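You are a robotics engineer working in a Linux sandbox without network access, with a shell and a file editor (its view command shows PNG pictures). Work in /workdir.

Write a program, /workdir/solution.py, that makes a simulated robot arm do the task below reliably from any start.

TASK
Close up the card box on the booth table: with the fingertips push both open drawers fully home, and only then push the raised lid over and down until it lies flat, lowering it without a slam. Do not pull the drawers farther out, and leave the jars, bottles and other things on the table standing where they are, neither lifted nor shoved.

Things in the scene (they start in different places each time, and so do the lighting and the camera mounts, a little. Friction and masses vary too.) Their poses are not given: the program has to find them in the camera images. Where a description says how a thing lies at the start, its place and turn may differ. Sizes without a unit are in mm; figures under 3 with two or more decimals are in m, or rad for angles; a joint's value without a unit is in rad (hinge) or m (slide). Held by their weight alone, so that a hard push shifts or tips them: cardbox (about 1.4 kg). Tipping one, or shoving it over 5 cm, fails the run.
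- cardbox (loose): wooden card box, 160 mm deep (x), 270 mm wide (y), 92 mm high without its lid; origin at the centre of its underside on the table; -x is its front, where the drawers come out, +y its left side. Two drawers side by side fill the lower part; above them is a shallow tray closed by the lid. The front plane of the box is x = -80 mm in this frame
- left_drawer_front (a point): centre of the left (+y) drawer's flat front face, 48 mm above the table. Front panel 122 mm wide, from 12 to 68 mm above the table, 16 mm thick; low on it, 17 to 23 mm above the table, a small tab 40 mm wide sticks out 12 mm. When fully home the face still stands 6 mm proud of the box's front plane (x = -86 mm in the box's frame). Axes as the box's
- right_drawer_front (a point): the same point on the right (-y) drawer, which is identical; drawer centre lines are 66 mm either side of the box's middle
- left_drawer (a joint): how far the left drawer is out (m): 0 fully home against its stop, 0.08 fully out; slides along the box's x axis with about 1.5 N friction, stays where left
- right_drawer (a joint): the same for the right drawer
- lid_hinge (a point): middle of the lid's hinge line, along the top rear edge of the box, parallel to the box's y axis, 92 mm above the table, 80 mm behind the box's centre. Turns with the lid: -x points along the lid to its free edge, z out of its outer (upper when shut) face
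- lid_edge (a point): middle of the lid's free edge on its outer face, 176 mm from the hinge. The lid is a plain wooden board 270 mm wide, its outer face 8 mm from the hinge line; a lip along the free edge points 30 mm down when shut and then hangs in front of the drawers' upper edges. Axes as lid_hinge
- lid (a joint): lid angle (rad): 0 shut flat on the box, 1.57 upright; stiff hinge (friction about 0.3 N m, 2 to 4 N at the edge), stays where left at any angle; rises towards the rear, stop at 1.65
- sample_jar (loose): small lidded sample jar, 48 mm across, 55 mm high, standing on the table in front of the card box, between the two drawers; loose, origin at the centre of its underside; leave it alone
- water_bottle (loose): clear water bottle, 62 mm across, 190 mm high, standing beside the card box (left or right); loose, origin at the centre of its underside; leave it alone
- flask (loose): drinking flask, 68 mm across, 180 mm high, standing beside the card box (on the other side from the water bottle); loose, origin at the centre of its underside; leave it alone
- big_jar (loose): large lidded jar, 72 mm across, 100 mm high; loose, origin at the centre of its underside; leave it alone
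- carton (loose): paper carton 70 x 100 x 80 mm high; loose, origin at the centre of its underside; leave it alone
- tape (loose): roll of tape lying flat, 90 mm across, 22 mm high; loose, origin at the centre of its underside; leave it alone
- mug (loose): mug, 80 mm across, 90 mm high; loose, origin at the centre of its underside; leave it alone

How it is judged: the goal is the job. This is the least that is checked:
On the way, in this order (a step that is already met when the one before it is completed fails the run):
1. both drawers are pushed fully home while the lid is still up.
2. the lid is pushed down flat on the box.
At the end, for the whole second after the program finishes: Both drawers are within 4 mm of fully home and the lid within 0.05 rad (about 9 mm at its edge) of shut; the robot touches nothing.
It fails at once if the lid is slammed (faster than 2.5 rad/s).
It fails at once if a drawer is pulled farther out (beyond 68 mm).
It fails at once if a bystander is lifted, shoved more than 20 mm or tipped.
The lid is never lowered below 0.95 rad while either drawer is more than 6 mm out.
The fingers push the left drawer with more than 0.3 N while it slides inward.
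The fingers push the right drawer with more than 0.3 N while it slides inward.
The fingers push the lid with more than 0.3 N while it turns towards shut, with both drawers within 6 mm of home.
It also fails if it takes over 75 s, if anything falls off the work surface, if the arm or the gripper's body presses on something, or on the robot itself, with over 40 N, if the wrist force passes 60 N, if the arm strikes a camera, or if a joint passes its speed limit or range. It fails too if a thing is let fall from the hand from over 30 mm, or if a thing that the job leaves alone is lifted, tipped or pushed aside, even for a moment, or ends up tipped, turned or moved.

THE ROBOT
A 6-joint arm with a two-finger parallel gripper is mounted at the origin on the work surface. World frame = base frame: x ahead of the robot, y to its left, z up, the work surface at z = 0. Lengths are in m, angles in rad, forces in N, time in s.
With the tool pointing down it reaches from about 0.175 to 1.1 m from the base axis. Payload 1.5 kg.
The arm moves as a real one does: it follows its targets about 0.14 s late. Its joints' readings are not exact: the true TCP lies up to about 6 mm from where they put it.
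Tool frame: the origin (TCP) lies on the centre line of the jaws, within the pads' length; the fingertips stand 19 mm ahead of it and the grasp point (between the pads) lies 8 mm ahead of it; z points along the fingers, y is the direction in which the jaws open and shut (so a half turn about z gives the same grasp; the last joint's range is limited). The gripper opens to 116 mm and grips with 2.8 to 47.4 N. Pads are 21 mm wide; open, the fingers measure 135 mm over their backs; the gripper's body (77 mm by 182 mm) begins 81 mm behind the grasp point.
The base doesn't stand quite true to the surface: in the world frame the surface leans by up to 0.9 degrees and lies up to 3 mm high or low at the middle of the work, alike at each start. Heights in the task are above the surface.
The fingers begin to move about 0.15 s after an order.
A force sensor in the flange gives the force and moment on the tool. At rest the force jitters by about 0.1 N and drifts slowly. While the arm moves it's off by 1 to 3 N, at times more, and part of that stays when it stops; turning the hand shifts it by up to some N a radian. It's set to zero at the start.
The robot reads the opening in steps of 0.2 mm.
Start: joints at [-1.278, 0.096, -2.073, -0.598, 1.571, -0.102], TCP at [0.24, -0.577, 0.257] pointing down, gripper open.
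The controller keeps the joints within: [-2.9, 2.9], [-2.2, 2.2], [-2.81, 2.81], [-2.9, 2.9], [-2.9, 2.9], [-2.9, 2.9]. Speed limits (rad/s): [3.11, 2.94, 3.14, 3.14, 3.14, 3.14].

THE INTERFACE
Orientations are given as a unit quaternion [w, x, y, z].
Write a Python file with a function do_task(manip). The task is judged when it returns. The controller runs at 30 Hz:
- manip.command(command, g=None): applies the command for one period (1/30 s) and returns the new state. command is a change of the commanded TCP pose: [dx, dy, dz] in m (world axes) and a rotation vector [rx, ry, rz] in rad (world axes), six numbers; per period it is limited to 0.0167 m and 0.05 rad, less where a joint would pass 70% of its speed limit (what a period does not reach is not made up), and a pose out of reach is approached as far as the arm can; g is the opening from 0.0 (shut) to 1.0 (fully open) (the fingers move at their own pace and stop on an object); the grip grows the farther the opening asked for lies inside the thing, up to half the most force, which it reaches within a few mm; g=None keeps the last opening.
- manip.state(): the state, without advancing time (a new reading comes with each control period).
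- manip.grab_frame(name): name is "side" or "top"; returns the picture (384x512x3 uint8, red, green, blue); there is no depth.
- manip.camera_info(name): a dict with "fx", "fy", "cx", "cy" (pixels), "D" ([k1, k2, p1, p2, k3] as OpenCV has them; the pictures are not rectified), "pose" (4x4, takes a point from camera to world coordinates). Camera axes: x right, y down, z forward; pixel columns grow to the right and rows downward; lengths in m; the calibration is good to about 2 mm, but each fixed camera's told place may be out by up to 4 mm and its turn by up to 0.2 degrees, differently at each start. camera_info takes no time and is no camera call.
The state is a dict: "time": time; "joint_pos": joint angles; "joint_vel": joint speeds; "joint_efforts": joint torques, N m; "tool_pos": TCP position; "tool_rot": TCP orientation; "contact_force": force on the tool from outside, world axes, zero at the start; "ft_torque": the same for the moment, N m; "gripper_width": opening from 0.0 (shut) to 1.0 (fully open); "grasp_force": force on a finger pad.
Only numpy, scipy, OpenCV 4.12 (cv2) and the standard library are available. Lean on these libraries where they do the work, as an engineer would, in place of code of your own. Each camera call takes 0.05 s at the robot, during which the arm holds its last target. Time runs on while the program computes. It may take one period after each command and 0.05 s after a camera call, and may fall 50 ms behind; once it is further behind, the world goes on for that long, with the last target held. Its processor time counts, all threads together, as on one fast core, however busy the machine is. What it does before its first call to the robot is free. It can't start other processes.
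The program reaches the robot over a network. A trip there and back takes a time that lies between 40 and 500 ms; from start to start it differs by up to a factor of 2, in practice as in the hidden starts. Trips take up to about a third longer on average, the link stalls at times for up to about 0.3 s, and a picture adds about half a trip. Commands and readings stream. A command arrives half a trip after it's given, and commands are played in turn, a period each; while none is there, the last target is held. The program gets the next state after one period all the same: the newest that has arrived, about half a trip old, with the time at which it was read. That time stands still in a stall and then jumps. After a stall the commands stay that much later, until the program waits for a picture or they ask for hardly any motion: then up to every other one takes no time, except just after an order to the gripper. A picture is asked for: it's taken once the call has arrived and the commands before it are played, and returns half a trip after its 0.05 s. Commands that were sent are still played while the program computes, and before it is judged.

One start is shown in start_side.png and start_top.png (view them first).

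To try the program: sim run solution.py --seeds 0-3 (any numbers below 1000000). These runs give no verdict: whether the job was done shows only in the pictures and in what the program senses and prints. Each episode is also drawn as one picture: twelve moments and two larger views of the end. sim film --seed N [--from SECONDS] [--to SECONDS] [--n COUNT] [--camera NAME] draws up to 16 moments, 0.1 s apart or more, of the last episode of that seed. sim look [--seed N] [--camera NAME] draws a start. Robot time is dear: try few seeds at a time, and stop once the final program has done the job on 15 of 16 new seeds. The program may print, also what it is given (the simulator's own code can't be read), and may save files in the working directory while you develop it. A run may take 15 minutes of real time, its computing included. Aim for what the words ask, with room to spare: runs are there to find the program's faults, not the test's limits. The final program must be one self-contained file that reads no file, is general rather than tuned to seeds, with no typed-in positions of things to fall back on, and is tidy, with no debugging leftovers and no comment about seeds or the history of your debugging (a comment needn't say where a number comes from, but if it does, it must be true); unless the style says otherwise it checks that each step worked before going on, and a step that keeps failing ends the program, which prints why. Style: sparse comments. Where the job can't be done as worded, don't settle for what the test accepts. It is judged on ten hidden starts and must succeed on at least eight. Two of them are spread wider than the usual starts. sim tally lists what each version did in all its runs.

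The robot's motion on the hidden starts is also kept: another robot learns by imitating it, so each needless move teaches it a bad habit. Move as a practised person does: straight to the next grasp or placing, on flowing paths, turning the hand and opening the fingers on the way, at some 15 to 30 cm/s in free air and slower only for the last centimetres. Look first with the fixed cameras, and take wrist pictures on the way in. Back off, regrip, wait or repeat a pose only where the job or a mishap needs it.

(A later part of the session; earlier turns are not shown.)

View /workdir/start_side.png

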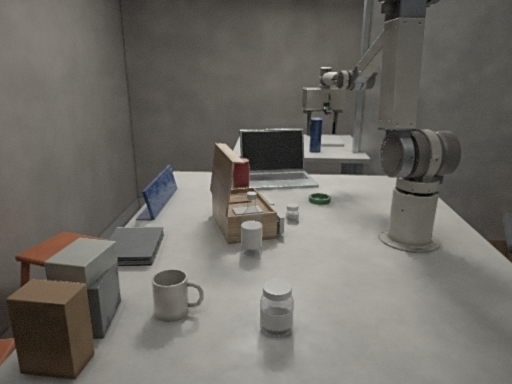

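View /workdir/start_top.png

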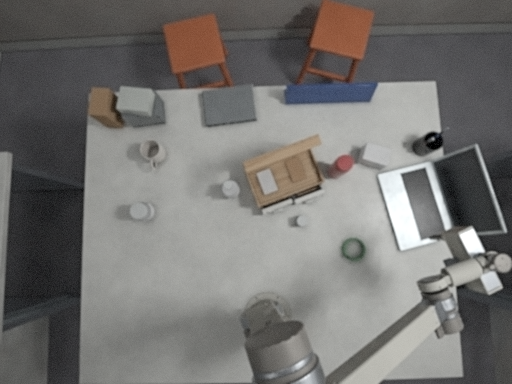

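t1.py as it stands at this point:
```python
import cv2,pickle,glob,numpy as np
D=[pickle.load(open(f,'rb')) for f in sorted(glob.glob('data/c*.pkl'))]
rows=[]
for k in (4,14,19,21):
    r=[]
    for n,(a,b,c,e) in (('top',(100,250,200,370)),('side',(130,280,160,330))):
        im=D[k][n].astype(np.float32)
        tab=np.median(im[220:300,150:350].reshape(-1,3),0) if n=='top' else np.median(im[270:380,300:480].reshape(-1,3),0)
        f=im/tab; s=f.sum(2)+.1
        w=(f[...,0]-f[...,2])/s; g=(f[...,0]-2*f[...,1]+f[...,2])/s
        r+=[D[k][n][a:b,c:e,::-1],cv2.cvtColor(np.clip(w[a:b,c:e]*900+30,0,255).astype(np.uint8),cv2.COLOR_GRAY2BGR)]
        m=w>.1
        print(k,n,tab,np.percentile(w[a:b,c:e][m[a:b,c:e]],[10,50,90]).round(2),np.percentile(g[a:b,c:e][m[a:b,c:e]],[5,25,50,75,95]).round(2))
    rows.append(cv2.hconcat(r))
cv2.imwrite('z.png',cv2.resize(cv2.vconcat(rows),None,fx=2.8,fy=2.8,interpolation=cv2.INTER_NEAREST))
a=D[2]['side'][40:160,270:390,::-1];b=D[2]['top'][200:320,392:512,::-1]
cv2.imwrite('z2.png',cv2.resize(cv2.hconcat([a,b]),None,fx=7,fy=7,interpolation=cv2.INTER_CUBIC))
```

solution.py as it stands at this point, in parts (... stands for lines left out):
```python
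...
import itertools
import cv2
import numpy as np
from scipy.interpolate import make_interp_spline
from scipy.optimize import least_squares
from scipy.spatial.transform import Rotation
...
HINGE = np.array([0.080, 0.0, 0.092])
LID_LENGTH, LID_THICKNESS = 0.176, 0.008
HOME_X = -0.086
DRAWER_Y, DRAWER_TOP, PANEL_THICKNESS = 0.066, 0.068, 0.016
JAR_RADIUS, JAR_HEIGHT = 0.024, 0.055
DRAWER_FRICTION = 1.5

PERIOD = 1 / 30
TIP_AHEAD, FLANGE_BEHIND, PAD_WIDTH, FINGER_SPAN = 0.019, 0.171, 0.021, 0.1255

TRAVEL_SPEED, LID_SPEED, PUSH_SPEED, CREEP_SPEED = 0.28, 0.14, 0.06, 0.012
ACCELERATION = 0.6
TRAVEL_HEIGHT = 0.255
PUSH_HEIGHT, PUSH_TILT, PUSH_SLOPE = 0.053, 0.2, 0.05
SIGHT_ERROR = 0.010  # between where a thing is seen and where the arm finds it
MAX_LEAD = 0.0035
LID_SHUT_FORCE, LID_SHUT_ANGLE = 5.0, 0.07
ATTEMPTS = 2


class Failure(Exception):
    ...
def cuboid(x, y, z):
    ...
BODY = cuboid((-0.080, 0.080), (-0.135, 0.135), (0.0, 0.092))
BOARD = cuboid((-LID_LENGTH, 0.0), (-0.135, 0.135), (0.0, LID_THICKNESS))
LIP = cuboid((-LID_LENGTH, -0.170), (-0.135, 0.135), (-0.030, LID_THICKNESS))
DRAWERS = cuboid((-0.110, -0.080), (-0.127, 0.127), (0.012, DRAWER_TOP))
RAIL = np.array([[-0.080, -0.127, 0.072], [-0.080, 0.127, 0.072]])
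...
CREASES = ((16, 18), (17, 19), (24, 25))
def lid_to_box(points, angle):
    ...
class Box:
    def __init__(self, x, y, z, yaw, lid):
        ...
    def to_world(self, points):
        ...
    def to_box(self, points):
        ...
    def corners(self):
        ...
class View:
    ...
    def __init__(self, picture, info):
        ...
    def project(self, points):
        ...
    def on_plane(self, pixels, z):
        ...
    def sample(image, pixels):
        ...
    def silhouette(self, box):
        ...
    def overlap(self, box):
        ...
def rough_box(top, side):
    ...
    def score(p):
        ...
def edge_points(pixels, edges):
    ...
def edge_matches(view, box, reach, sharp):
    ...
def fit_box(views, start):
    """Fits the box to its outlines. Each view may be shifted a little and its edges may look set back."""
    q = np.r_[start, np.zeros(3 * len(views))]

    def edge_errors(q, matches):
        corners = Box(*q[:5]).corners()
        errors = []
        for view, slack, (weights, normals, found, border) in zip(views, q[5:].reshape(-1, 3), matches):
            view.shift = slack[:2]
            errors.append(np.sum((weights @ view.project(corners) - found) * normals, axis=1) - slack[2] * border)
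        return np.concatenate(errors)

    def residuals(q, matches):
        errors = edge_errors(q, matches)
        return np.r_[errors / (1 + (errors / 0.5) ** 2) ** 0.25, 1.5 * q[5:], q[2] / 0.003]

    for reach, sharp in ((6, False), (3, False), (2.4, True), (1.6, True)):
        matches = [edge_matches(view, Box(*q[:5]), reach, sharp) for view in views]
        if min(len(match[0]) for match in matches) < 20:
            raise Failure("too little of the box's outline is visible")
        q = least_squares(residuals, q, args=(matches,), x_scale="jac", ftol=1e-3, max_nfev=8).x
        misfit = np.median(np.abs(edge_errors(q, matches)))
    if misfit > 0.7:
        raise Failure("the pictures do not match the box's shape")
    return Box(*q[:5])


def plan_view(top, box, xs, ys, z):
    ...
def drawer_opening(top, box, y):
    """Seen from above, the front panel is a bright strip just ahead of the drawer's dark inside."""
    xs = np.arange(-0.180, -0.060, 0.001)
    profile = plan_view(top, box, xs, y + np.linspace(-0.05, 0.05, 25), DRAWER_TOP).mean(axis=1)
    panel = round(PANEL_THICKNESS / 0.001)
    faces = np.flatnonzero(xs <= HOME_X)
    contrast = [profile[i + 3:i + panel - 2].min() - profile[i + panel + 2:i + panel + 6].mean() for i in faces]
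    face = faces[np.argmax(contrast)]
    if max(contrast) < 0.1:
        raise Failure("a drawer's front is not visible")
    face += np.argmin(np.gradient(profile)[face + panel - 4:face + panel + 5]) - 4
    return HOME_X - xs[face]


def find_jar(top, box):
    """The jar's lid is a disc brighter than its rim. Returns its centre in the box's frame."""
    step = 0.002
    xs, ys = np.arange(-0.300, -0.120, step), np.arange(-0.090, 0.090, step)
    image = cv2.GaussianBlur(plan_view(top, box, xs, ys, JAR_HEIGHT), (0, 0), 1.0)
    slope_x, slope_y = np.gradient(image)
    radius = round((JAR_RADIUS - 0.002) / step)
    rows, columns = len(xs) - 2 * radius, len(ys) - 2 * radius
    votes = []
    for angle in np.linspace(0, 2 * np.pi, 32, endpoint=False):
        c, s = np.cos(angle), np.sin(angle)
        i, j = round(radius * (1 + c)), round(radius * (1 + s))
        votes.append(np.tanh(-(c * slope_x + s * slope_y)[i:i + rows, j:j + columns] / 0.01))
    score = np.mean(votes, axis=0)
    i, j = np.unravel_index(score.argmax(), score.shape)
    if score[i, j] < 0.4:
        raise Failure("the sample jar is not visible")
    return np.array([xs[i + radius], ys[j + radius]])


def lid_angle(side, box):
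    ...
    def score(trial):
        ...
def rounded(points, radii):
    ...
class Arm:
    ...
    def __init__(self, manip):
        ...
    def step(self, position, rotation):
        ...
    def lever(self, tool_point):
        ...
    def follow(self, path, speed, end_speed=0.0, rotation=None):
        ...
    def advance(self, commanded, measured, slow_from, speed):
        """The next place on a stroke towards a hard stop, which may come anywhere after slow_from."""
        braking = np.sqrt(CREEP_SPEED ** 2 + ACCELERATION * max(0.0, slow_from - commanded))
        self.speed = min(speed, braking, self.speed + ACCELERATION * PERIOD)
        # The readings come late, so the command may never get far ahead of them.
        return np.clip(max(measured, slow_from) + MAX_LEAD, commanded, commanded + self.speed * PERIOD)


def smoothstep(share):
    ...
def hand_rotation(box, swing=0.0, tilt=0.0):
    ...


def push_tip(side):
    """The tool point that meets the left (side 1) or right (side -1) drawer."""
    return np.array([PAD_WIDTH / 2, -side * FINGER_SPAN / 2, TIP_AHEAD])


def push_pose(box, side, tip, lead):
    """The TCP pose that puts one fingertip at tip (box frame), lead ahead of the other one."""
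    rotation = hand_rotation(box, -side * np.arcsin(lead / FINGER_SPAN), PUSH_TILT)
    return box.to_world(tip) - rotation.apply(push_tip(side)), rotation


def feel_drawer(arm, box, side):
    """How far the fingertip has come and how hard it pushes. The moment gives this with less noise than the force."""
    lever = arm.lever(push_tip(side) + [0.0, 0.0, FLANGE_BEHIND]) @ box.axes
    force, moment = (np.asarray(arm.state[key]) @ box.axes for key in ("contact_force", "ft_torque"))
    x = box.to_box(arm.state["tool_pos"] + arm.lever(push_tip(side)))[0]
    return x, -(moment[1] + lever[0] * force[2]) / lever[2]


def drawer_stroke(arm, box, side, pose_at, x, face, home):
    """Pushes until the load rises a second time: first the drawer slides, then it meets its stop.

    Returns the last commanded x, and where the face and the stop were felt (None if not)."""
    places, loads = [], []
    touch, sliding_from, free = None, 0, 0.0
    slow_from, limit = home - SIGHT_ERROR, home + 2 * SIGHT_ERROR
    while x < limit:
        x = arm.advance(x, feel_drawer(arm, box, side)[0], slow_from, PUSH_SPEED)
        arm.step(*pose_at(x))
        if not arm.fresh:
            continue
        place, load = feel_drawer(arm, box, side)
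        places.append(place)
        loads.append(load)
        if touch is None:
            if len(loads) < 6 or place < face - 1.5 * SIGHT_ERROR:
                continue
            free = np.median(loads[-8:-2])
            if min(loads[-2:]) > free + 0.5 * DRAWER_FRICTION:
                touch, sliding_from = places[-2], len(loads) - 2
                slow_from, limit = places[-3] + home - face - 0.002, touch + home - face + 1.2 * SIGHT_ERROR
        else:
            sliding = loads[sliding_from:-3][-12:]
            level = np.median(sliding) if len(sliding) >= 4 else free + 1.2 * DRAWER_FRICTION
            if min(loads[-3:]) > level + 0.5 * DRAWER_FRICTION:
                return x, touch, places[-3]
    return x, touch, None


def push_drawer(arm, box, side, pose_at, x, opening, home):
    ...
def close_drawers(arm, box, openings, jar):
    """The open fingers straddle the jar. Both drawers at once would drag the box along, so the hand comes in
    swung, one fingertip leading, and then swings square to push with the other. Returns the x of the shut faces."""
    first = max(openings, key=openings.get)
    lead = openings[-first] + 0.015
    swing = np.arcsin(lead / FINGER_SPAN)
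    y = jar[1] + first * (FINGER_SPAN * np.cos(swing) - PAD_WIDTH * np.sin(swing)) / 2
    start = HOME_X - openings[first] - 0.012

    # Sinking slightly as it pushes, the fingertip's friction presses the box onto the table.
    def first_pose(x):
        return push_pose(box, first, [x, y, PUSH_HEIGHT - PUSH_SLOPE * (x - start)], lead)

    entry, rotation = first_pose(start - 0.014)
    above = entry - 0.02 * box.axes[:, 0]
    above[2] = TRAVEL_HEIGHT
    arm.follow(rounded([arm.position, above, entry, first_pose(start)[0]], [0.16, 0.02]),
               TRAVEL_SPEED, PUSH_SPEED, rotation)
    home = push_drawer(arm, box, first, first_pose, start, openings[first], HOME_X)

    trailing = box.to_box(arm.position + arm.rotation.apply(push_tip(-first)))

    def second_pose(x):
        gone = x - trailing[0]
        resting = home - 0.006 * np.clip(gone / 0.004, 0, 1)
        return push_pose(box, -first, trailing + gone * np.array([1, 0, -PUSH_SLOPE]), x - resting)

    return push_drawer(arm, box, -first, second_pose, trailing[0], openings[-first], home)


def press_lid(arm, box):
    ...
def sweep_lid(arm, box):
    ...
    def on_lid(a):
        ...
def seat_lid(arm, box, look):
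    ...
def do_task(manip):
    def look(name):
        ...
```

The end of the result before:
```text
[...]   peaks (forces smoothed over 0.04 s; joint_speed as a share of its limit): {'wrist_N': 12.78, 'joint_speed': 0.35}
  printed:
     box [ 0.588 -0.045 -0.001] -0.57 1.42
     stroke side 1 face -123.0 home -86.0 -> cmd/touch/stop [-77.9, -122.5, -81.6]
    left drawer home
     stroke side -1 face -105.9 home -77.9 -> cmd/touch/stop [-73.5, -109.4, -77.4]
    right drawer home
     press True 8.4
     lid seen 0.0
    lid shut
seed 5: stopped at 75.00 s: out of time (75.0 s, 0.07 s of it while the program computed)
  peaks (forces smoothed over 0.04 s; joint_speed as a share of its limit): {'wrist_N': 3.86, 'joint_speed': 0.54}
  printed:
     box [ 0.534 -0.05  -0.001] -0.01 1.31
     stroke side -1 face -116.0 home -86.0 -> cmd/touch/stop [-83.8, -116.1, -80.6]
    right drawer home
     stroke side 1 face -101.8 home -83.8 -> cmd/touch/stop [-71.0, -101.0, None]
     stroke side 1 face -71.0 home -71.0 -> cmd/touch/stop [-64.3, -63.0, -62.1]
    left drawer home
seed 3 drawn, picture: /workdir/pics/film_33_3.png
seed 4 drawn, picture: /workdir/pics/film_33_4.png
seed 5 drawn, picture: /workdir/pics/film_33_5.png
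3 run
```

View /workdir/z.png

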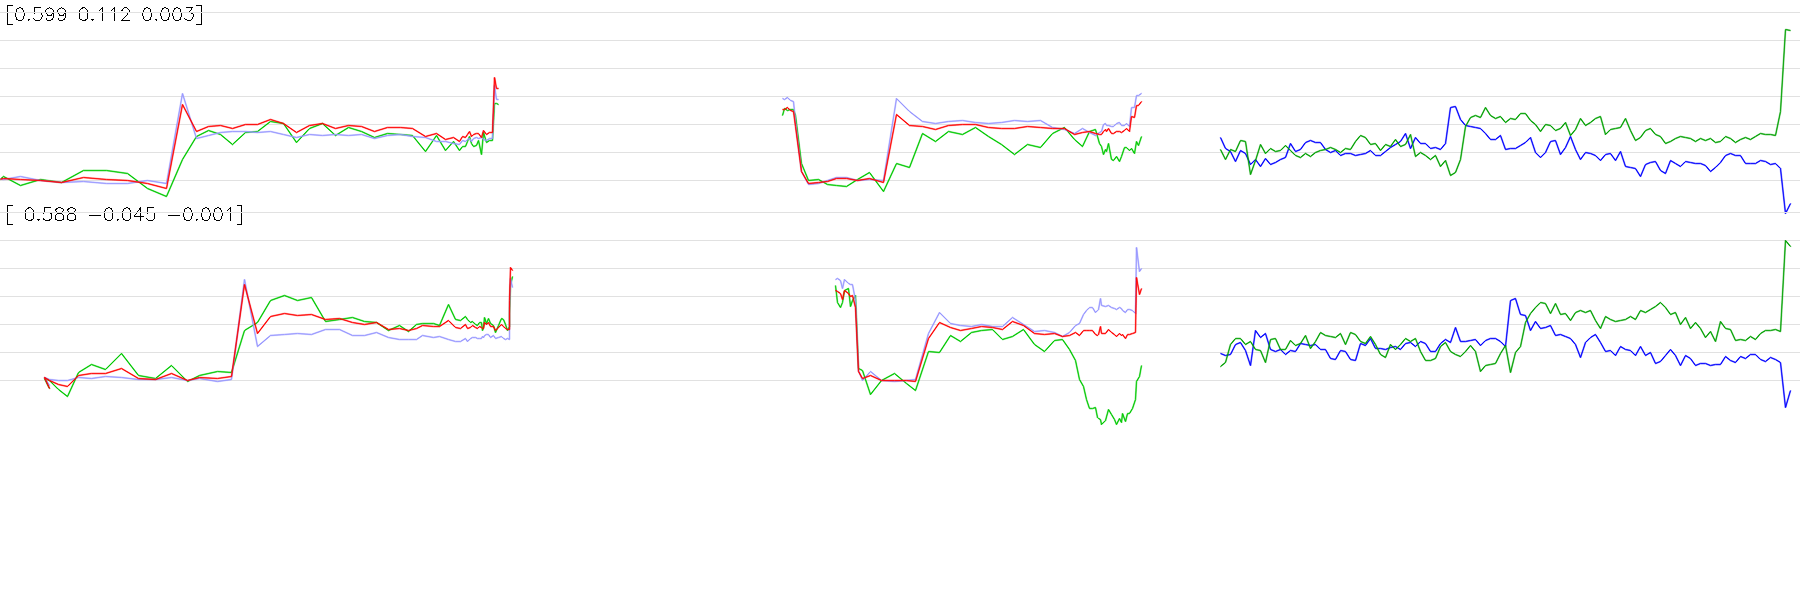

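```bash
cd /workdir; sim film --seed 5 --from 2.5 --to 14 --n 12; python -c "
import pickle,glob,numpy as np
np.set_printoptions(suppress=True,precision=3,linewidth=200)
for f in sorted(glob.glob('data/r*.pkl'))[-1:]:
    L=pickle.load(open(f,'rb'))[3]
    for ph,p,q,s in L[::8]: print(ph,s['time'],p,(s['tool_pos']-p)*1e3,s['joint_pos'])
f=sorted(glob.glob('data/l*.pkl'))[2]
L=pickle.load(open(f,'rb'))[4]
for ph,p,s in L[40:200:8]: print(ph,s['time'],p,(s['tool_pos']-p)*1e3,s['joint_pos'],np.abs(s['joint_vel']).max())
"
```

```text
picture: /workdir/pics/part_0_5.png
go 0.625 [ 0.24  -0.576  0.257] [-0.221 -0.775 -0.015] [-1.279  0.096 -2.074 -0.597  1.571 -0.103]
go 0.8917 [ 0.247 -0.551  0.257] [ -7.094 -25.594   0.058] [-1.278  0.096 -2.074 -0.597  1.571 -0.103]
go 1.1583 [ 0.265 -0.488  0.256] [-19.539 -67.838   0.545] [-1.261  0.059 -2.116 -0.609  1.571 -0.091]
go 1.425 [ 0.285 -0.416  0.256] [-22.2   -79.182   1.024] [-1.199 -0.043 -2.225 -0.633  1.574 -0.052]
go 1.6917 [ 0.304 -0.345  0.256] [-22.132 -79.21    1.169] [-1.111 -0.167 -2.345 -0.653  1.574  0.006]
go 1.9583 [ 0.324 -0.274  0.256] [-21.724 -78.939   1.109] [-1.001 -0.29  -2.449 -0.663  1.573  0.079]
go 2.225 [ 0.344 -0.202  0.256] [-21.731 -79.174   1.213] [-0.862 -0.406 -2.534 -0.664  1.56   0.178]
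go 2.4917 [ 0.364 -0.131  0.256] [-20.993 -80.018   2.221] [-0.692 -0.499 -2.595 -0.664  1.536  0.307]
go 2.7583 [ 0.384 -0.06   0.254] [-20.624 -80.138   3.997] [-0.493 -0.55  -2.627 -0.664  1.501  0.468]
go 3.025 [0.403 0.003 0.235] [-22.64  -70.758  20.611] [-0.279 -0.548 -2.631 -0.666  1.461  0.651]
go 3.2917 [0.419 0.043 0.193] [-22.034 -46.331  42.81 ] [-0.089 -0.455 -2.63  -0.739  1.427  0.82 ]
go 3.5583 [0.43  0.059 0.129] [-15.795 -20.008  69.663] [ 0.026 -0.285 -2.628 -0.895  1.411  0.93 ]
go 3.825 [0.436 0.057 0.077] [-5.492  0.924 65.564] [ 0.072 -0.043 -2.63  -1.14   1.405  0.976]
drawer_stroke1 3.9667 [0.451 0.048 0.068] [-17.879  11.585  39.359] [ 0.075  0.096 -2.632 -1.274  1.405  0.979]
drawer_stroke1 4.3583 [0.465 0.039 0.067] [-26.102  16.266   4.031] [ 0.065  0.247 -2.621 -1.41   1.405  0.967]
drawer_stroke1 4.625 [0.478 0.031 0.066] [-23.234  14.644   3.297] [ 0.04   0.274 -2.591 -1.414  1.405  0.946]
drawer_stroke1 4.8917 [0.486 0.026 0.066] [-17.579  11.165   2.875] [ 0.019  0.295 -2.565 -1.414  1.409  0.925]
drawer_stroke1 5.1583 [0.489 0.024 0.066] [-8.336  5.38   1.875] [ 0.002  0.311 -2.54  -1.407  1.411  0.908]
drawer_stroke1 5.4167 [0.49  0.023 0.066] [-2.539  1.464  1.161] [-0.008  0.32  -2.527 -1.402  1.412  0.898]
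drawer_stroke1 5.6917 [0.492 0.022 0.065] [-2.947  1.59   1.041] [-0.011  0.323 -2.522 -1.4    1.413  0.895]
drawer_stroke1 5.9583 [0.494 0.021 0.065] [-2.731  1.427  0.985] [-0.014  0.326 -2.518 -1.399  1.413  0.892]
drawer_stroke-1 6.225 [0.496 0.02  0.065] [-2.481  1.223  0.939] [-0.017  0.329 -2.514 -1.398  1.414  0.889]
drawer_stroke-1 6.4917 [0.5   0.018 0.064] [-3.982  1.847  1.673] [-0.02   0.332 -2.509 -1.397  1.414  0.884]
drawer_stroke-1 6.7583 [0.506 0.013 0.064] [-6.705  5.473  1.613] [-0.03   0.343 -2.509 -1.423  1.432  0.747]
drawer_stroke-1 7.025 [0.508 0.011 0.063] [-5.984  3.324 -0.575] [-0.048  0.358 -2.509 -1.453  1.455  0.6  ]
drawer_stroke-1 7.2917 [0.508 0.01  0.063] [-2.595  0.232 -0.751] [-0.062  0.367 -2.505 -1.47   1.47   0.509]
drawer_stroke-1 7.5583 [0.509 0.009 0.063] [-2.032  0.406 -0.066] [-0.066  0.369 -2.505 -1.478  1.476  0.48 ]
drawer_stroke-1 7.825 [0.51  0.008 0.063] [-0.985  0.878  0.915] [-0.068  0.371 -2.503 -1.483  1.48   0.46 ]
drawer_stroke-1 8.0917 [0.511 0.007 0.063] [-1.152  0.972  0.908] [-0.072  0.373 -2.502 -1.487  1.485  0.433]
sweep_lid 8.3583 [0.503 0.012 0.075] [  8.32   -5.493 -11.722] [-0.077  0.375 -2.501 -1.49   1.49   0.406]
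sweep_lid 8.6167 [0.505 0.011 0.116] [  5.456  -3.42  -42.951] [-0.077  0.342 -2.505 -1.459  1.493  0.405]
sweep_lid 8.8917 [ 0.522 -0.001  0.183] [-18.998  11.803 -75.082] [-0.076  0.199 -2.51  -1.29   1.503  0.414]
sweep_lid 9.1583 [ 0.541 -0.014  0.254] [-21.399  14.904 -81.966] [-0.1    0.034 -2.437 -1.02   1.521  0.409]
sweep_lid 9.425 [ 0.575 -0.037  0.301] [-36.471  24.426 -58.398] [-0.128 -0.078 -2.321 -0.755  1.539  0.4  ]
sweep_lid 9.6917 [ 0.631 -0.073  0.315] [-60.995  39.807 -15.098] [-0.164 -0.086 -2.177 -0.574  1.555  0.382]
sweep_lid 9.9583 [ 0.675 -0.1    0.312] [-51.579  33.503   6.465] [-0.207  0.019 -2.021 -0.494  1.566  0.352]
sweep_lid 10.225 [ 0.684 -0.106  0.286] [-13.091   8.645  30.86 ] [-0.238  0.129 -1.901 -0.471  1.57   0.327]
sweep_lid 10.4917 [ 0.667 -0.096  0.27 ] [ 18.181 -10.74   25.896] [-0.246  0.183 -1.883 -0.504  1.57   0.32 ]
sweep_lid 10.7583 [ 0.642 -0.08   0.262] [ 27.449 -21.805   5.927] [-0.245  0.186 -1.94  -0.549  1.57   0.325]
sweep_lid 11.0167 [ 0.615 -0.062  0.245] [ 33.042 -22.699  20.348] [-0.228  0.14  -2.005 -0.578  1.57   0.34 ]
sweep_lid 11.2917 [ 0.591 -0.047  0.22 ] [ 27.807 -18.008  29.625] [-0.208  0.1   -2.089 -0.623  1.57   0.359]
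sweep_lid 11.5583 [ 0.574 -0.036  0.19 ] [ 20.649 -13.281  35.097] [-0.19   0.086 -2.167 -0.684  1.571  0.376]
sweep_lid 11.825 [ 0.564 -0.03   0.155] [13.007 -8.151 43.287] [-0.176  0.094 -2.232 -0.763  1.571  0.39 ]
press_lid 12.0917 [ 0.562 -0.028  0.131] [ 3.175 -2.006 32.523] [-0.167  0.14  -2.28  -0.855  1.571  0.398]
press_lid 12.3583 [ 0.562 -0.028  0.125] [-0.253 -0.136  9.871] [-0.165  0.195 -2.299 -0.924  1.571  0.401]
press_lid 12.625 [ 0.562 -0.028  0.124] [ 0.323 -0.242  3.196] [-0.165  0.214 -2.3   -0.946  1.571  0.401]
go 12.8917 [ 0.562 -0.028  0.125] [ 0.912 -0.281  0.586] [-0.165  0.218 -2.301 -0.953  1.571  0.401]
go 13.1583 [ 0.562 -0.028  0.157] [  1.572  -0.365 -31.475] [-0.165  0.22  -2.301 -0.957  1.571  0.401]
0 1.9583 [ 0.308 -0.29   0.255] [-20.585 -87.141   1.391] [-1.079 -0.265 -2.428 -0.656  1.62  -0.243] 0.5241085789614546
0 2.225 [ 0.325 -0.217  0.255] [-20.755 -87.196   1.23 ] [-0.978 -0.405 -2.536 -0.663  1.652 -0.36 ] 0.5212044450910311
0 2.4917 [ 0.343 -0.146  0.246] [-21.117 -86.842  11.117] [-0.85  -0.539 -2.624 -0.663  1.68  -0.452] 0.5396400443516998
0 2.7583 [ 0.361 -0.087  0.205] [-21.495 -74.101  45.156] [-0.688 -0.628 -2.694 -0.688  1.693 -0.481] 0.6711670688604204
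0 3.025 [ 0.374 -0.06   0.139] [-14.783 -38.989  82.66 ] [-0.511 -0.568 -2.768 -0.871  1.688 -0.442] 1.1036063910507297
0 3.2917 [ 0.38  -0.056  0.086] [-1.976 -8.888 74.99 ] [-0.396 -0.244 -2.809 -1.252  1.67  -0.376] 1.5844907267885817
0 3.5583 [ 0.383 -0.056  0.063] [-0.292 -0.049 35.681] [-0.366  0.125 -2.809 -1.605  1.663 -0.348] 1.0734456149575289
1 3.825 [ 0.39  -0.056  0.062] [-8.99   1.612  4.84 ] [-0.363  0.312 -2.798 -1.773  1.662 -0.344] 0.3136470874174951
1 4.0833 [ 0.401 -0.056  0.062] [-11.169  -0.562   3.837] [-0.359  0.335 -2.782 -1.792  1.66  -0.339] 0.09766522273764157
1 4.3583 [ 0.412 -0.056  0.062] [-9.287 -1.347  3.446] [-0.348  0.343 -2.756 -1.776  1.657 -0.329] 0.08446495742200037
1 4.625 [ 0.422 -0.057  0.062] [-9.971 -1.253  2.347] [-0.338  0.348 -2.734 -1.757  1.654 -0.319] 0.08583416912977766
2 4.8917 [ 0.425 -0.057  0.062] [-2.293 -1.256  2.129] [-0.329  0.353 -2.712 -1.739  1.652 -0.31 ] 0.08574071026337945
2 5.1583 [ 0.428 -0.057  0.062] [ 1.06  -1.26   2.148] [-0.324  0.356 -2.699 -1.73   1.651 -0.305] 0.01888614955067366
2 5.425 [ 0.43  -0.057  0.062] [ 0.974 -1.272  2.079] [-0.322  0.357 -2.694 -1.726  1.65  -0.303] 0.021126653369112017
2 5.6917 [ 0.433 -0.057  0.062] [ 1.048 -1.272  2.085] [-0.32   0.358 -2.688 -1.721  1.65  -0.301] 0.02161599367832088
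2 5.9583 [ 0.436 -0.057  0.062] [ 1.048 -1.347  2.089] [-0.317  0.36  -2.682 -1.717  1.649 -0.299] 0.02291428657277073
2 6.2167 [ 0.438 -0.057  0.062] [ 1.009 -1.404  2.108] [-0.315  0.361 -2.677 -1.714  1.648 -0.297] 0.022621137319834794
2 6.4917 [ 0.441 -0.057  0.062] [ 1.1   -1.383  2.122] [-0.313  0.362 -2.671 -1.709  1.648 -0.295] 0.021871662674639865
2 6.7583 [ 0.443 -0.057  0.062] [ 2.101 -1.354  2.127] [-0.311  0.364 -2.665 -1.705  1.647 -0.293] 0.01991947891911489
2 7.025 [ 0.443 -0.057  0.062] [ 4.609 -1.379  2.159] [-0.309  0.365 -2.66  -1.702  1.647 -0.291] 0.009827570520678314
```

```bash
cd /workdir; cat > fk.py <<'E'
import pickle,glob,numpy as np
from scipy.spatial.transform import Rotation as Ro
np.set_printoptions(suppress=True,precision=4,linewidth=200)
S=[l[-1] for f in glob.glob('data/l*.pkl') for l in pickle.load(open(f,'rb'))[4]]+[l[-1] for f in glob.glob('data/r*.pkl') for l in pickle.load(open(f,'rb'))[3]]
Q=np.array([s['joint_pos'] for s in S]);P=np.array([s['tool_pos'] for s in S]);R=Ro.from_quat([s['tool_rot'] for s in S],scalar_first=True)
Rz=Ro.from_euler('z',-Q[:,:1]);p=Rz.apply(P);z=Rz.apply(R.apply([0,0,1]))
for i in(0,300,500): print(Q[i],p[i],z[i])
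a=Q[:,1];b=a-Q[:,2];c=b+Q[:,3]
print(np.std(np.arctan2(z[:,0],-z[:,2])+c),np.mean(np.arctan2(z[:,0],-z[:,2])+c))
cols=[np.ones_like(a)]+[f(t) for t in(a,b,c) for f in(np.sin,np.cos)]
for k in range(3):
    A=np.c_[np.array(cols).T,np.cos(Q[:,4]) if k==1 else np.zeros_like(a)]
    if k!=1: A[:,-1]=z[:,k]*np.sin(Q[:,4])**0
    x=np.linalg.lstsq(A,p[:,k],rcond=None)[0];print(k,x,np.std(A@x-p[:,k]))
E
python fk.py
```

View /workdir/pics/part_0_5.png

```text
[-1.2785  0.096  -2.0738 -0.5975  1.5708 -0.1025] [0.6213 0.0639 0.2567] [-0.0016 -0.     -1.    ]
[-0.2164 -0.0103 -2.2097 -0.6278  1.5709 -0.2085] [0.5628 0.0639 0.2471] [-0.0008  0.0001 -1.    ]
[-0.2543  0.0681 -2.4766 -0.9723  1.5709 -0.2451] [0.4779 0.0639 0.1278] [-0.0016  0.0001 -1.    ]
2.3193272414862345e-16 1.5707963267948968
0 [-0.      0.4728 -0.      0.4937  0.      0.1685 -0.      0.2223] 1.8420742775684913e-16
1 [ 0.0639 -0.      0.     -0.      0.     -0.     -0.     -0.2223] 3.633635539012289e-17
2 [ 0.287  -0.      0.4728  0.      0.4937  0.      0.1685  0.2223] 1.7949891837913012e-16
```

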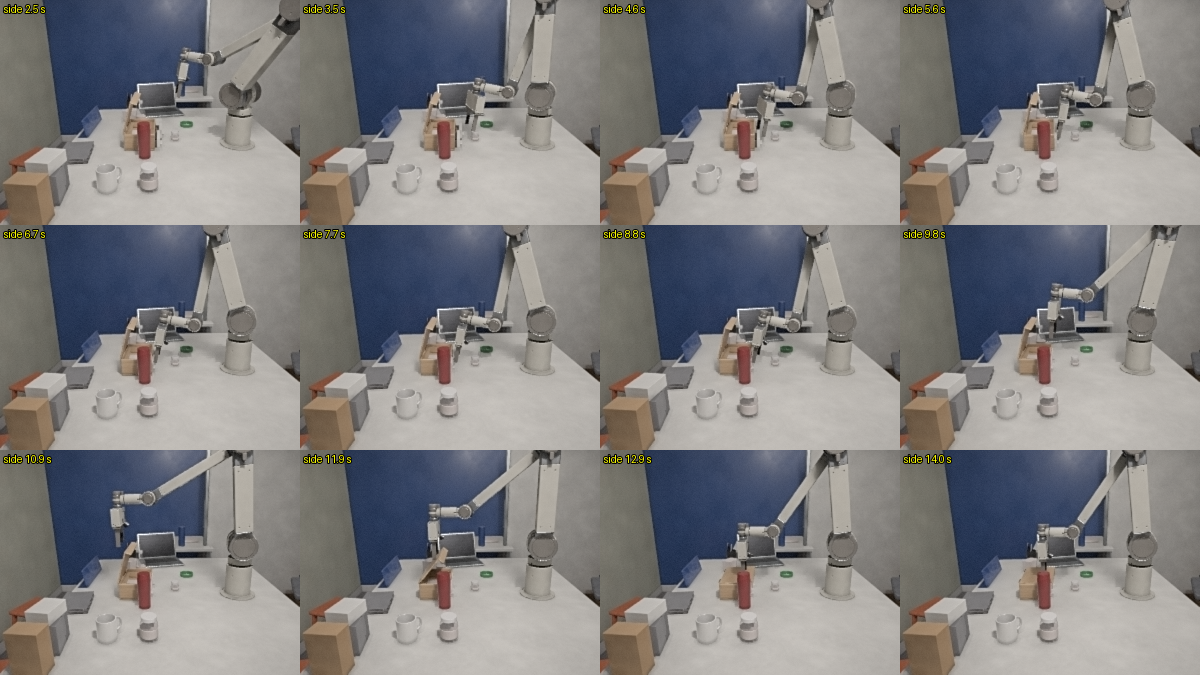

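```bash
cd /workdir; python - <<'E'
s=open('solution.py').read()
def rep(a,b):
    global s
    assert s.count(a)==1,a
    s=s.replace(a,b)
rep('''0.171, 0.021, 0.1255
''','''0.171, 0.021, 0.1255
SHOULDER_HEIGHT, SHOULDER_OFFSET, WRIST_LINK, HAND_LENGTH = 0.287, 0.064, 0.1685, 0.222
MIN_FOLD = 0.172  # shoulder to wrist; the elbow reaches its limit at 0.161
''')
rep("PUSH_HEIGHT, PUSH_TILT, PUSH_SLOPE = 0.053, 0.2, 0.05","PUSH_HEIGHT, PUSH_TILT = 0.056, 0.14")
rep('''        return np.clip(max(measured, slow_from) + MAX_LEAD, commanded, commanded + self.speed * PERIOD)''',
'''        allowed = max(measured, slow_from) + MAX_LEAD - commanded
        return commanded + np.clip(allowed, CREEP_SPEED / 4 * PERIOD, self.speed * PERIOD)''')
rep("def push_pose(box, side, tip, lead):","def push_pose(box, side, tip, lead, tilt=PUSH_TILT):")
rep("FINGER_SPAN), PUSH_TILT)","FINGER_SPAN), tilt)")
rep('''def feel_drawer''','''def fold(position, rotation):
    """The distance from the shoulder to the first wrist joint."""
    fingers = rotation.apply([0.0, 0.0, 1.0])
    wrist = position - HAND_LENGTH * fingers
    reach = np.sqrt(wrist[0] ** 2 + wrist[1] ** 2 - SHOULDER_OFFSET ** 2)
    heading = np.arctan2(wrist[1], wrist[0]) - np.arctan2(SHOULDER_OFFSET, reach)
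    pitch = np.arctan2(fingers[:2] @ [np.cos(heading), np.sin(heading)], -fingers[2])
    return np.hypot(reach - WRIST_LINK * np.cos(pitch), wrist[2] - WRIST_LINK * np.sin(pitch) - SHOULDER_HEIGHT)


def sink(x, start, home):
    """The fingertip sinks as it pushes, most near the stop, so that its friction presses the box onto the table."""
    return 0.03 * (x - start) + 0.25 * np.clip(x - home + 0.006, 0.0, 0.020)


def feel_drawer''')
rep('''                slow_from, limit = places[-3] + home - face - 0.002, touch + home - face + 1.2 * SIGHT_ERROR
''','''                slow_from, limit = places[-3] + home - face - 0.001, touch + home - face + 1.2 * SIGHT_ERROR
''')
rep('''[-12:]
            level = np.median(sliding) if len(sliding) >= 4 else free + 1.2 * DRAWER_FRICTION
            if min(loads[-3:]) > level + 0.5 * DRAWER_FRICTION:''','''[-8:]
            level = np.median(sliding) if len(sliding) >= 4 else free + 1.15 * DRAWER_FRICTION
            if min(loads[-3:]) > level + (0.3 if places[-3] > slow_from - 0.003 else 0.8) * DRAWER_FRICTION:''')
a=s.index("    # Sinking slightly");b=s.index("    above = entry")
s=s[:a]+'''    outside = start - 0.014

    # Close to the base the elbow cannot fold enough, unless the hand leans over the open drawers at first.
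    tilts = [tilt for tilt in np.arange(PUSH_TILT, -0.45, -0.02)
             if fold(*push_pose(box, first, [outside, y, PUSH_HEIGHT], lead, tilt)) > MIN_FOLD]
    if not tilts:
        raise Failure("the drawers are too close to the arm's base")

    def first_pose(x):
        tilt = np.interp(x, [start, HOME_X - 0.005], [tilts[0], PUSH_TILT])
        return push_pose(box, first, [x, y, PUSH_HEIGHT - sink(x, start, HOME_X)], lead, tilt)

    entry, rotation = first_pose(outside)
'''+s[b:]
s=s.replace("- 0.012\n\n    outside","- 0.012\n    outside")
rep('''        gone = x - trailing[0]
        resting = home - 0.006 * np.clip(gone / 0.004, 0, 1)
        return push_pose(box, -first, trailing + gone * np.array([1, 0, -PUSH_SLOPE]), x - resting)
''','''        resting = np.interp(x - trailing[0], [0.0, 0.004], [home, home - 0.006])
        return push_pose(box, -first, [x, trailing[1], trailing[2] - sink(x, trailing[0], home)], x - resting)
''')
open('solution.py','w').write(s)
E
cat > mock.py <<'E'
import solution as S, numpy as np, itertools,io,contextlib
from scipy.spatial.transform import Rotation as Ro
def ik(p,R):
    z=R.apply([0,0,1]);w=p-.2223*z;r=np.sqrt(w[0]**2+w[1]**2-.0639**2);q1=np.arctan2(w[1],w[0])-np.arctan2(.0639,r)
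    t=np.arctan2(z[0]*np.cos(q1)+z[1]*np.sin(q1),-z[2]);u,v=r-.1685*np.cos(t),w[2]-.1685*np.sin(t)-.287
    d=np.hypot(u,v);q3=-np.arccos((d*d-.4728**2-.4937**2)/(2*.4728*.4937));q2=np.arctan2(u,v)-np.arctan2(.4937*np.sin(-q3),.4728+.4937*np.cos(q3))
    return np.array([q1,q2,q3,np.pi/2-t-q2+q3])
class M:
    def __init__(s,b,op): s.b=b;s.op=dict(op);s.p=np.array([.24,-.577,.257]);s.R=Ro.from_quat([0,.832,-.5547,0],scalar_first=True);s.t=0;s.Q=[];s.C=[];s.H=[];s.tips=[]
    def state(s):
        F=np.zeros(3);T=np.zeros(3)
        for k in(1,-1):
            tip=s.b.to_box(s.p+s.R.apply(S.push_tip(k)))
            if tip[2]<.068:
                s.tips.append(tip[2])
                if tip[0]>S.HOME_X-s.op[k]-1e-5:
                    s.op[k]=S.HOME_X-tip[0];f=s.b.axes@[-(1.6 if s.op[k]>0 else 3),0,0];F+=f;T+=np.cross(s.R.apply(S.push_tip(k)+[0,0,.171]),f)
        s.H.append(dict(time=s.t,tool_pos=s.p.copy(),tool_rot=s.R.as_quat(scalar_first=True),contact_force=F,ft_torque=T));return s.H[max(0,len(s.H)-9)]
    def command(s,c,g):
        s.p=s.p+c[:3];s.R=Ro.from_rotvec(c[3:])*s.R;s.t+=1/30;s.Q.append(ik(s.p,s.R));s.C.append([np.linalg.norm(c[:3]),np.linalg.norm(c[3:])]);return s.state()
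np.set_printoptions(precision=2,suppress=True)
for x,y,yaw,op in itertools.product((.49,.53,.66),(-.2,0,.17),(-.7,0,.7),({1:.06,-1:.055},{1:.012,-1:.03})):
    b=S.Box(x,y,0,yaw,1.3);m=M(b,op);a=S.Arm(m)
    try:
        with contextlib.redirect_stdout(io.StringIO()): S.close_drawers(a,b,op,[-.19,0])
        S.sweep_lid(a,b)
    except S.Failure as e: print(x,y,yaw,op,e);continue
    Q=np.array(m.Q);v=np.abs(np.diff(Q,axis=0)).max(0)*30
    if Q[:,2].min()<-2.78 or v.max()>1.75 or np.max(m.C,0)[1]>.04 or (x,y,yaw)==(.66,0,0): print(x,y,yaw,op[1],'q3',Q[:,2].min().round(3),'v',v,np.max(m.C,0)*30,round(m.t,1),np.array(list(m.op.values()))*1e3,round(min(m.tips),3))
E
python mock.py
cat > t5.py <<'E'
import pickle,glob,solution as S
from solution import *
src=open('solution.py').read().replace("    if score[i, j] < 0.4:","    print('jar %.2f'%score[i,j],end=' ')\n    if score[i, j] < 0.4:").replace("    if max(contrast) <","    print('c %.2f'%max(contrast),end=' ')\n    if max(contrast) <").replace("    if misfit >","    print('mis %.2f'%misfit,[len(m[0]) for m in matches],end=' ')\n    if misfit >");exec(src)
for f in sorted(glob.glob('data/c*.pkl')):
    d=pickle.load(open(f,'rb'));vs=[View(d[n],d[n+'_info']) for n in('top','side')]
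    b=fit_box(vs,rough_box(*vs));[drawer_opening(vs[0],b,y) for y in(.066,-.066)];find_jar(vs[0],b);print(round(b.lid,2),lid_angle(vs[1],b))
E
python t5.py
```

```text
0.49 -0.2 -0.7 0.06 q3 -2.783 v [0.63 1.19 0.57 1.4 ] [0.28 1.38] 10.0 [-4.19 -4.07] 0.048
0.49 -0.2 -0.7 0.012 q3 -2.787 v [0.68 1.44 0.58 1.54] [0.28 1.21] 8.9 [-4.08 -4.11] 0.05
0.49 -0.2 0 0.06 q3 -2.776 v [0.4  1.15 0.56 1.36] [0.28 1.38] 9.5 [-4.19 -4.07] 0.048
0.49 -0.2 0 0.012 q3 -2.764 v [0.41 1.28 0.56 1.45] [0.28 1.21] 8.4 [-4.08 -4.11] 0.05
0.49 -0.2 0.7 0.06 q3 -2.561 v [0.52 0.8  0.48 0.98] [0.28 1.38] 9.0 [-4.19 -4.07] 0.048
0.49 -0.2 0.7 0.012 q3 -2.5 v [0.53 0.72 0.4  0.91] [0.28 2.1 ] 8.1 [-4.08 -4.11] 0.05
0.49 0 -0.7 0.06 q3 -2.757 v [1.03 1.24 0.53 1.37] [0.28 1.38] 10.8 [-4.19 -4.07] 0.048
0.49 0 -0.7 0.012 q3 -2.767 v [0.94 1.37 0.51 1.44] [0.28 1.21] 9.6 [-4.08 -4.11] 0.05
0.49 0 0 0.06 q3 -2.821 v [0.7  1.03 0.57 1.45] [0.28 1.38] 10.2 [-4.19 -4.07] 0.048
0.49 0 0 0.012 q3 -2.79 v [0.8  1.2  0.58 1.46] [0.28 1.21] 9.1 [-4.08 -4.11] 0.05
0.49 0 0.7 0.06 q3 -2.779 v [0.54 1.2  0.48 1.38] [0.28 1.38] 9.7 [-4.19 -4.07] 0.048
0.49 0 0.7 0.012 q3 -2.74 v [0.56 1.16 0.48 1.36] [0.28 1.57] 8.7 [-4.08 -4.11] 0.05
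0.49 0.17 -0.7 0.06 q3 -2.716 v [1.07 0.84 0.53 0.98] [0.28 1.38] 11.4 [-4.19 -4.07] 0.048
0.49 0.17 -0.7 0.012 q3 -2.718 v [0.99 0.94 0.51 0.99] [0.28 1.21] 10.2 [-4.08 -4.11] 0.05
0.49 0.17 0 0.06 q3 -2.776 v [0.96 1.21 0.56 1.41] [0.28 1.38] 10.8 [-4.19 -4.07] 0.048
0.49 0.17 0 0.012 q3 -2.785 v [1.03 1.45 0.57 1.55] [0.28 1.21] 9.7 [-4.08 -4.11] 0.05
0.49 0.17 0.7 0.06 q3 -2.78 v [0.81 1.19 0.55 1.38] [0.28 1.38] 10.3 [-4.19 -4.07] 0.048
0.49 0.17 0.7 0.012 q3 -2.784 v [0.81 1.4  0.56 1.55] [0.28 1.28] 9.3 [-4.08 -4.11] 0.05
0.53 -0.2 -0.7 0.06 q3 -2.765 v [0.78 1.34 0.59 1.43] [0.28 1.38] 10.1 [-4.19 -4.07] 0.048
0.53 -0.2 -0.7 0.012 q3 -2.713 v [0.68 1.24 0.6  1.31] [0.28 1.21] 8.9 [-4.08 -4.11] 0.05
0.53 -0.2 0 0.06 q3 -2.783 v [0.46 1.35 0.58 1.48] [0.28 1.38] 9.5 [-4.19 -4.07] 0.048
0.53 -0.2 0 0.012 q3 -2.693 v [0.45 1.13 0.59 1.28] [0.28 1.21] 8.5 [-4.08 -4.11] 0.05
0.53 -0.2 0.7 0.06 q3 -2.502 v [0.48 0.76 0.42 0.91] [0.28 1.38] 9.0 [-4.19 -4.07] 0.048
0.53 -0.2 0.7 0.012 q3 -2.433 v [0.48 0.68 0.35 0.85] [0.28 2.03] 8.1 [-4.08 -4.11] 0.05
0.53 0 -0.7 0.06 q3 -2.681 v [0.94 1.09 0.51 1.19] [0.28 1.38] 10.8 [-4.19 -4.07] 0.048
0.53 0 -0.7 0.012 q3 -2.686 v [0.86 1.17 0.49 1.22] [0.28 1.21] 9.6 [-4.08 -4.11] 0.05
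0.53 0 0 0.06 q3 -2.781 v [0.75 1.17 0.6  1.39] [0.28 1.38] 10.2 [-4.19 -4.07] 0.048
0.53 0 0 0.012 q3 -2.78 v [0.78 1.37 0.61 1.48] [0.28 1.21] 9.2 [-4.08 -4.11] 0.05
0.53 0 0.7 0.06 q3 -2.755 v [0.52 1.25 0.48 1.41] [0.28 1.38] 9.7 [-4.19 -4.07] 0.048
0.53 0 0.7 0.012 q3 -2.659 v [0.56 1.02 0.47 1.18] [0.28 1.53] 8.8 [-4.08 -4.11] 0.05
0.53 0.17 -0.7 0.06 q3 -2.689 v [0.99 0.78 0.51 0.91] [0.28 1.38] 11.4 [-4.19 -4.07] 0.048
0.53 0.17 -0.7 0.012 q3 -2.686 v [0.92 0.86 0.5  0.9 ] [0.28 1.21] 10.2 [-4.08 -4.11] 0.05
0.53 0.17 0 0.06 q3 -2.787 v [1.08 1.42 0.59 1.51] [0.28 1.38] 10.8 [-4.19 -4.07] 0.048
0.53 0.17 0 0.012 q3 -2.74 v [0.95 1.37 0.59 1.41] [0.28 1.21] 9.8 [-4.08 -4.11] 0.05
0.53 0.17 0.7 0.06 q3 -2.786 v [0.8  1.39 0.57 1.52] [0.28 1.38] 10.3 [-4.19 -4.07] 0.048
0.53 0.17 0.7 0.012 q3 -2.706 v [0.76 1.22 0.58 1.33] [0.28 1.27] 9.4 [-4.08 -4.11] 0.05
0.66 -0.2 -0.7 0.06 q3 -2.484 v [0.67 0.84 0.65 0.88] [0.28 1.38] 10.2 [-4.19 -4.07] 0.048
0.66 -0.2 -0.7 0.012 q3 -2.435 v [0.59 0.81 0.66 0.89] [0.28 1.21] 9.1 [-4.08 -4.11] 0.05
0.66 -0.2 0 0.06 q3 -2.556 v [0.55 0.95 0.68 0.99] [0.28 1.38] 9.6 [-4.19 -4.07] 0.048
0.66 -0.2 0 0.012 q3 -2.443 v [0.51 0.81 0.69 0.9 ] [0.28 1.21] 8.6 [-4.08 -4.11] 0.05
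0.66 -0.2 0.7 0.06 q3 -2.282 v [0.43 0.63 0.39 0.7 ] [0.28 1.38] 9.3 [-4.19 -4.07] 0.048
0.66 -0.2 0.7 0.012 q3 -2.197 v [0.44 0.58 0.4  0.7 ] [0.28 1.8 ] 8.4 [-4.08 -4.11] 0.05
0.66 0 -0.7 0.06 q3 -2.548 v [0.74 0.76 0.53 0.85] [0.28 1.38] 10.9 [-4.19 -4.07] 0.048
0.66 0 -0.7 0.012 q3 -2.524 v [0.67 0.78 0.53 0.85] [0.28 1.21] 9.8 [-4.08 -4.11] 0.05
0.66 0 0 0.06 q3 -2.638 v [0.73 1.1  0.69 1.13] [0.28 1.38] 10.3 [-4.19 -4.07] 0.048
0.66 0 0 0.012 q3 -2.542 v [0.65 0.96 0.69 0.98] [0.28 1.21] 9.3 [-4.08 -4.11] 0.05
0.66 0 0.7 0.06 q3 -2.489 v [0.54 0.84 0.53 0.9 ] [0.28 1.38] 9.9 [-4.19 -4.07] 0.048
0.66 0 0.7 0.012 q3 -2.386 v [0.53 0.73 0.53 0.84] [0.28 1.45] 9.0 [-4.08 -4.11] 0.05
0.66 0.17 -0.7 0.06 q3 -2.586 v [0.79 0.62 0.46 0.74] [0.28 1.38] 11.5 [-4.19 -4.07] 0.048
0.66 0.17 -0.7 0.012 q3 -2.571 v [0.73 0.67 0.44 0.73] [0.28 1.21] 10.3 [-4.08 -4.11] 0.05
0.66 0.17 0 0.06 q3 -2.635 v [0.82 0.97 0.68 0.97] [0.28 1.38] 10.9 [-4.19 -4.07] 0.048
0.66 0.17 0 0.012 q3 -2.584 v [0.72 0.9  0.69 0.93] [0.28 1.21] 9.9 [-4.08 -4.11] 0.05
0.66 0.17 0.7 0.06 q3 -2.537 v [0.66 0.94 0.63 0.96] [0.28 1.38] 10.4 [-4.19 -4.07] 0.048
0.66 0.17 0.7 0.012 q3 -2.457 v [0.6  0.8  0.64 0.88] [0.28 1.21] 9.5 [-4.08 -4.11] 0.05
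mis 0.30 [157, 106] c 0.54 c 0.52 jar 1.00 1.37 1.3000000000000003
mis 0.24 [148, 127] c 0.63 c 0.64 jar 0.99 1.39 1.4000000000000004
mis 0.22 [144, 105] c 0.53 c 0.55 jar 0.93 1.33 1.4000000000000004
mis 0.28 [129, 104] c 0.61 c 0.52 jar 1.00 1.39 1.4000000000000004
mis 0.32 [139, 115] c 0.52 c 0.66 jar 0.94 1.42 1.3000000000000003
mis 0.27 [138, 89] c 0.54 c 0.58 jar 0.99 1.31 1.3000000000000003
mis 0.36 [133, 94] c 0.53 c 0.44 jar 0.93 1.24 1.2000000000000004
mis 0.27 [141, 113] c 0.41 c 0.43 jar 1.00 1.21 1.2000000000000004
mis 0.26 [150, 42] c 0.62 c 0.65 jar 0.98 1.34 0.0
mis 0.24 [146, 119] c 0.53 c 0.48 jar 0.99 1.43 1.4000000000000004
mis 0.22 [145, 128] c 0.51 c 0.52 jar 1.00 1.33 1.2000000000000004
mis 0.22 [140, 122] c 0.53 c 0.56 jar 0.98 1.22 1.2000000000000004
mis 0.21 [151, 95] c 0.53 c 0.53 jar 1.00 1.36 0.0
mis 0.29 [146, 149] c 0.48 c 0.51 jar 0.97 1.36 1.3000000000000003
mis 0.30 [145, 125] c 0.45 c 0.55 jar 1.00 1.33 1.3000000000000003
mis 0.22 [135, 90] c 0.49 c 0.47 jar 0.88 1.31 1.4000000000000004
mis 0.23 [150, 88] c 0.50 c 0.45 jar 0.99 1.41 1.4000000000000004
mis 0.30 [155, 108] c 0.50 c 0.48 jar 0.94 1.32 1.3000000000000003
mis 0.21 [122, 129] c 0.70 c 0.62 jar 0.99 1.37 1.3000000000000003
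mis 0.27 [142, 68] c 0.53 c 0.58 jar 1.00 1.23 1.2000000000000004
mis 0.28 [142, 94] c 0.59 c 0.64 jar 0.94 1.24 1.3000000000000003
mis 0.31 [127, 118] c 0.46 c 0.46 jar 0.96 1.3 1.3000000000000003
mis 0.23 [140, 111] c 0.47 c 0.55 jar 1.00 1.41 1.4000000000000004
mis 0.36 [146, 123] c 0.52 c 0.59 jar 1.00 1.27 1.2000000000000004
```

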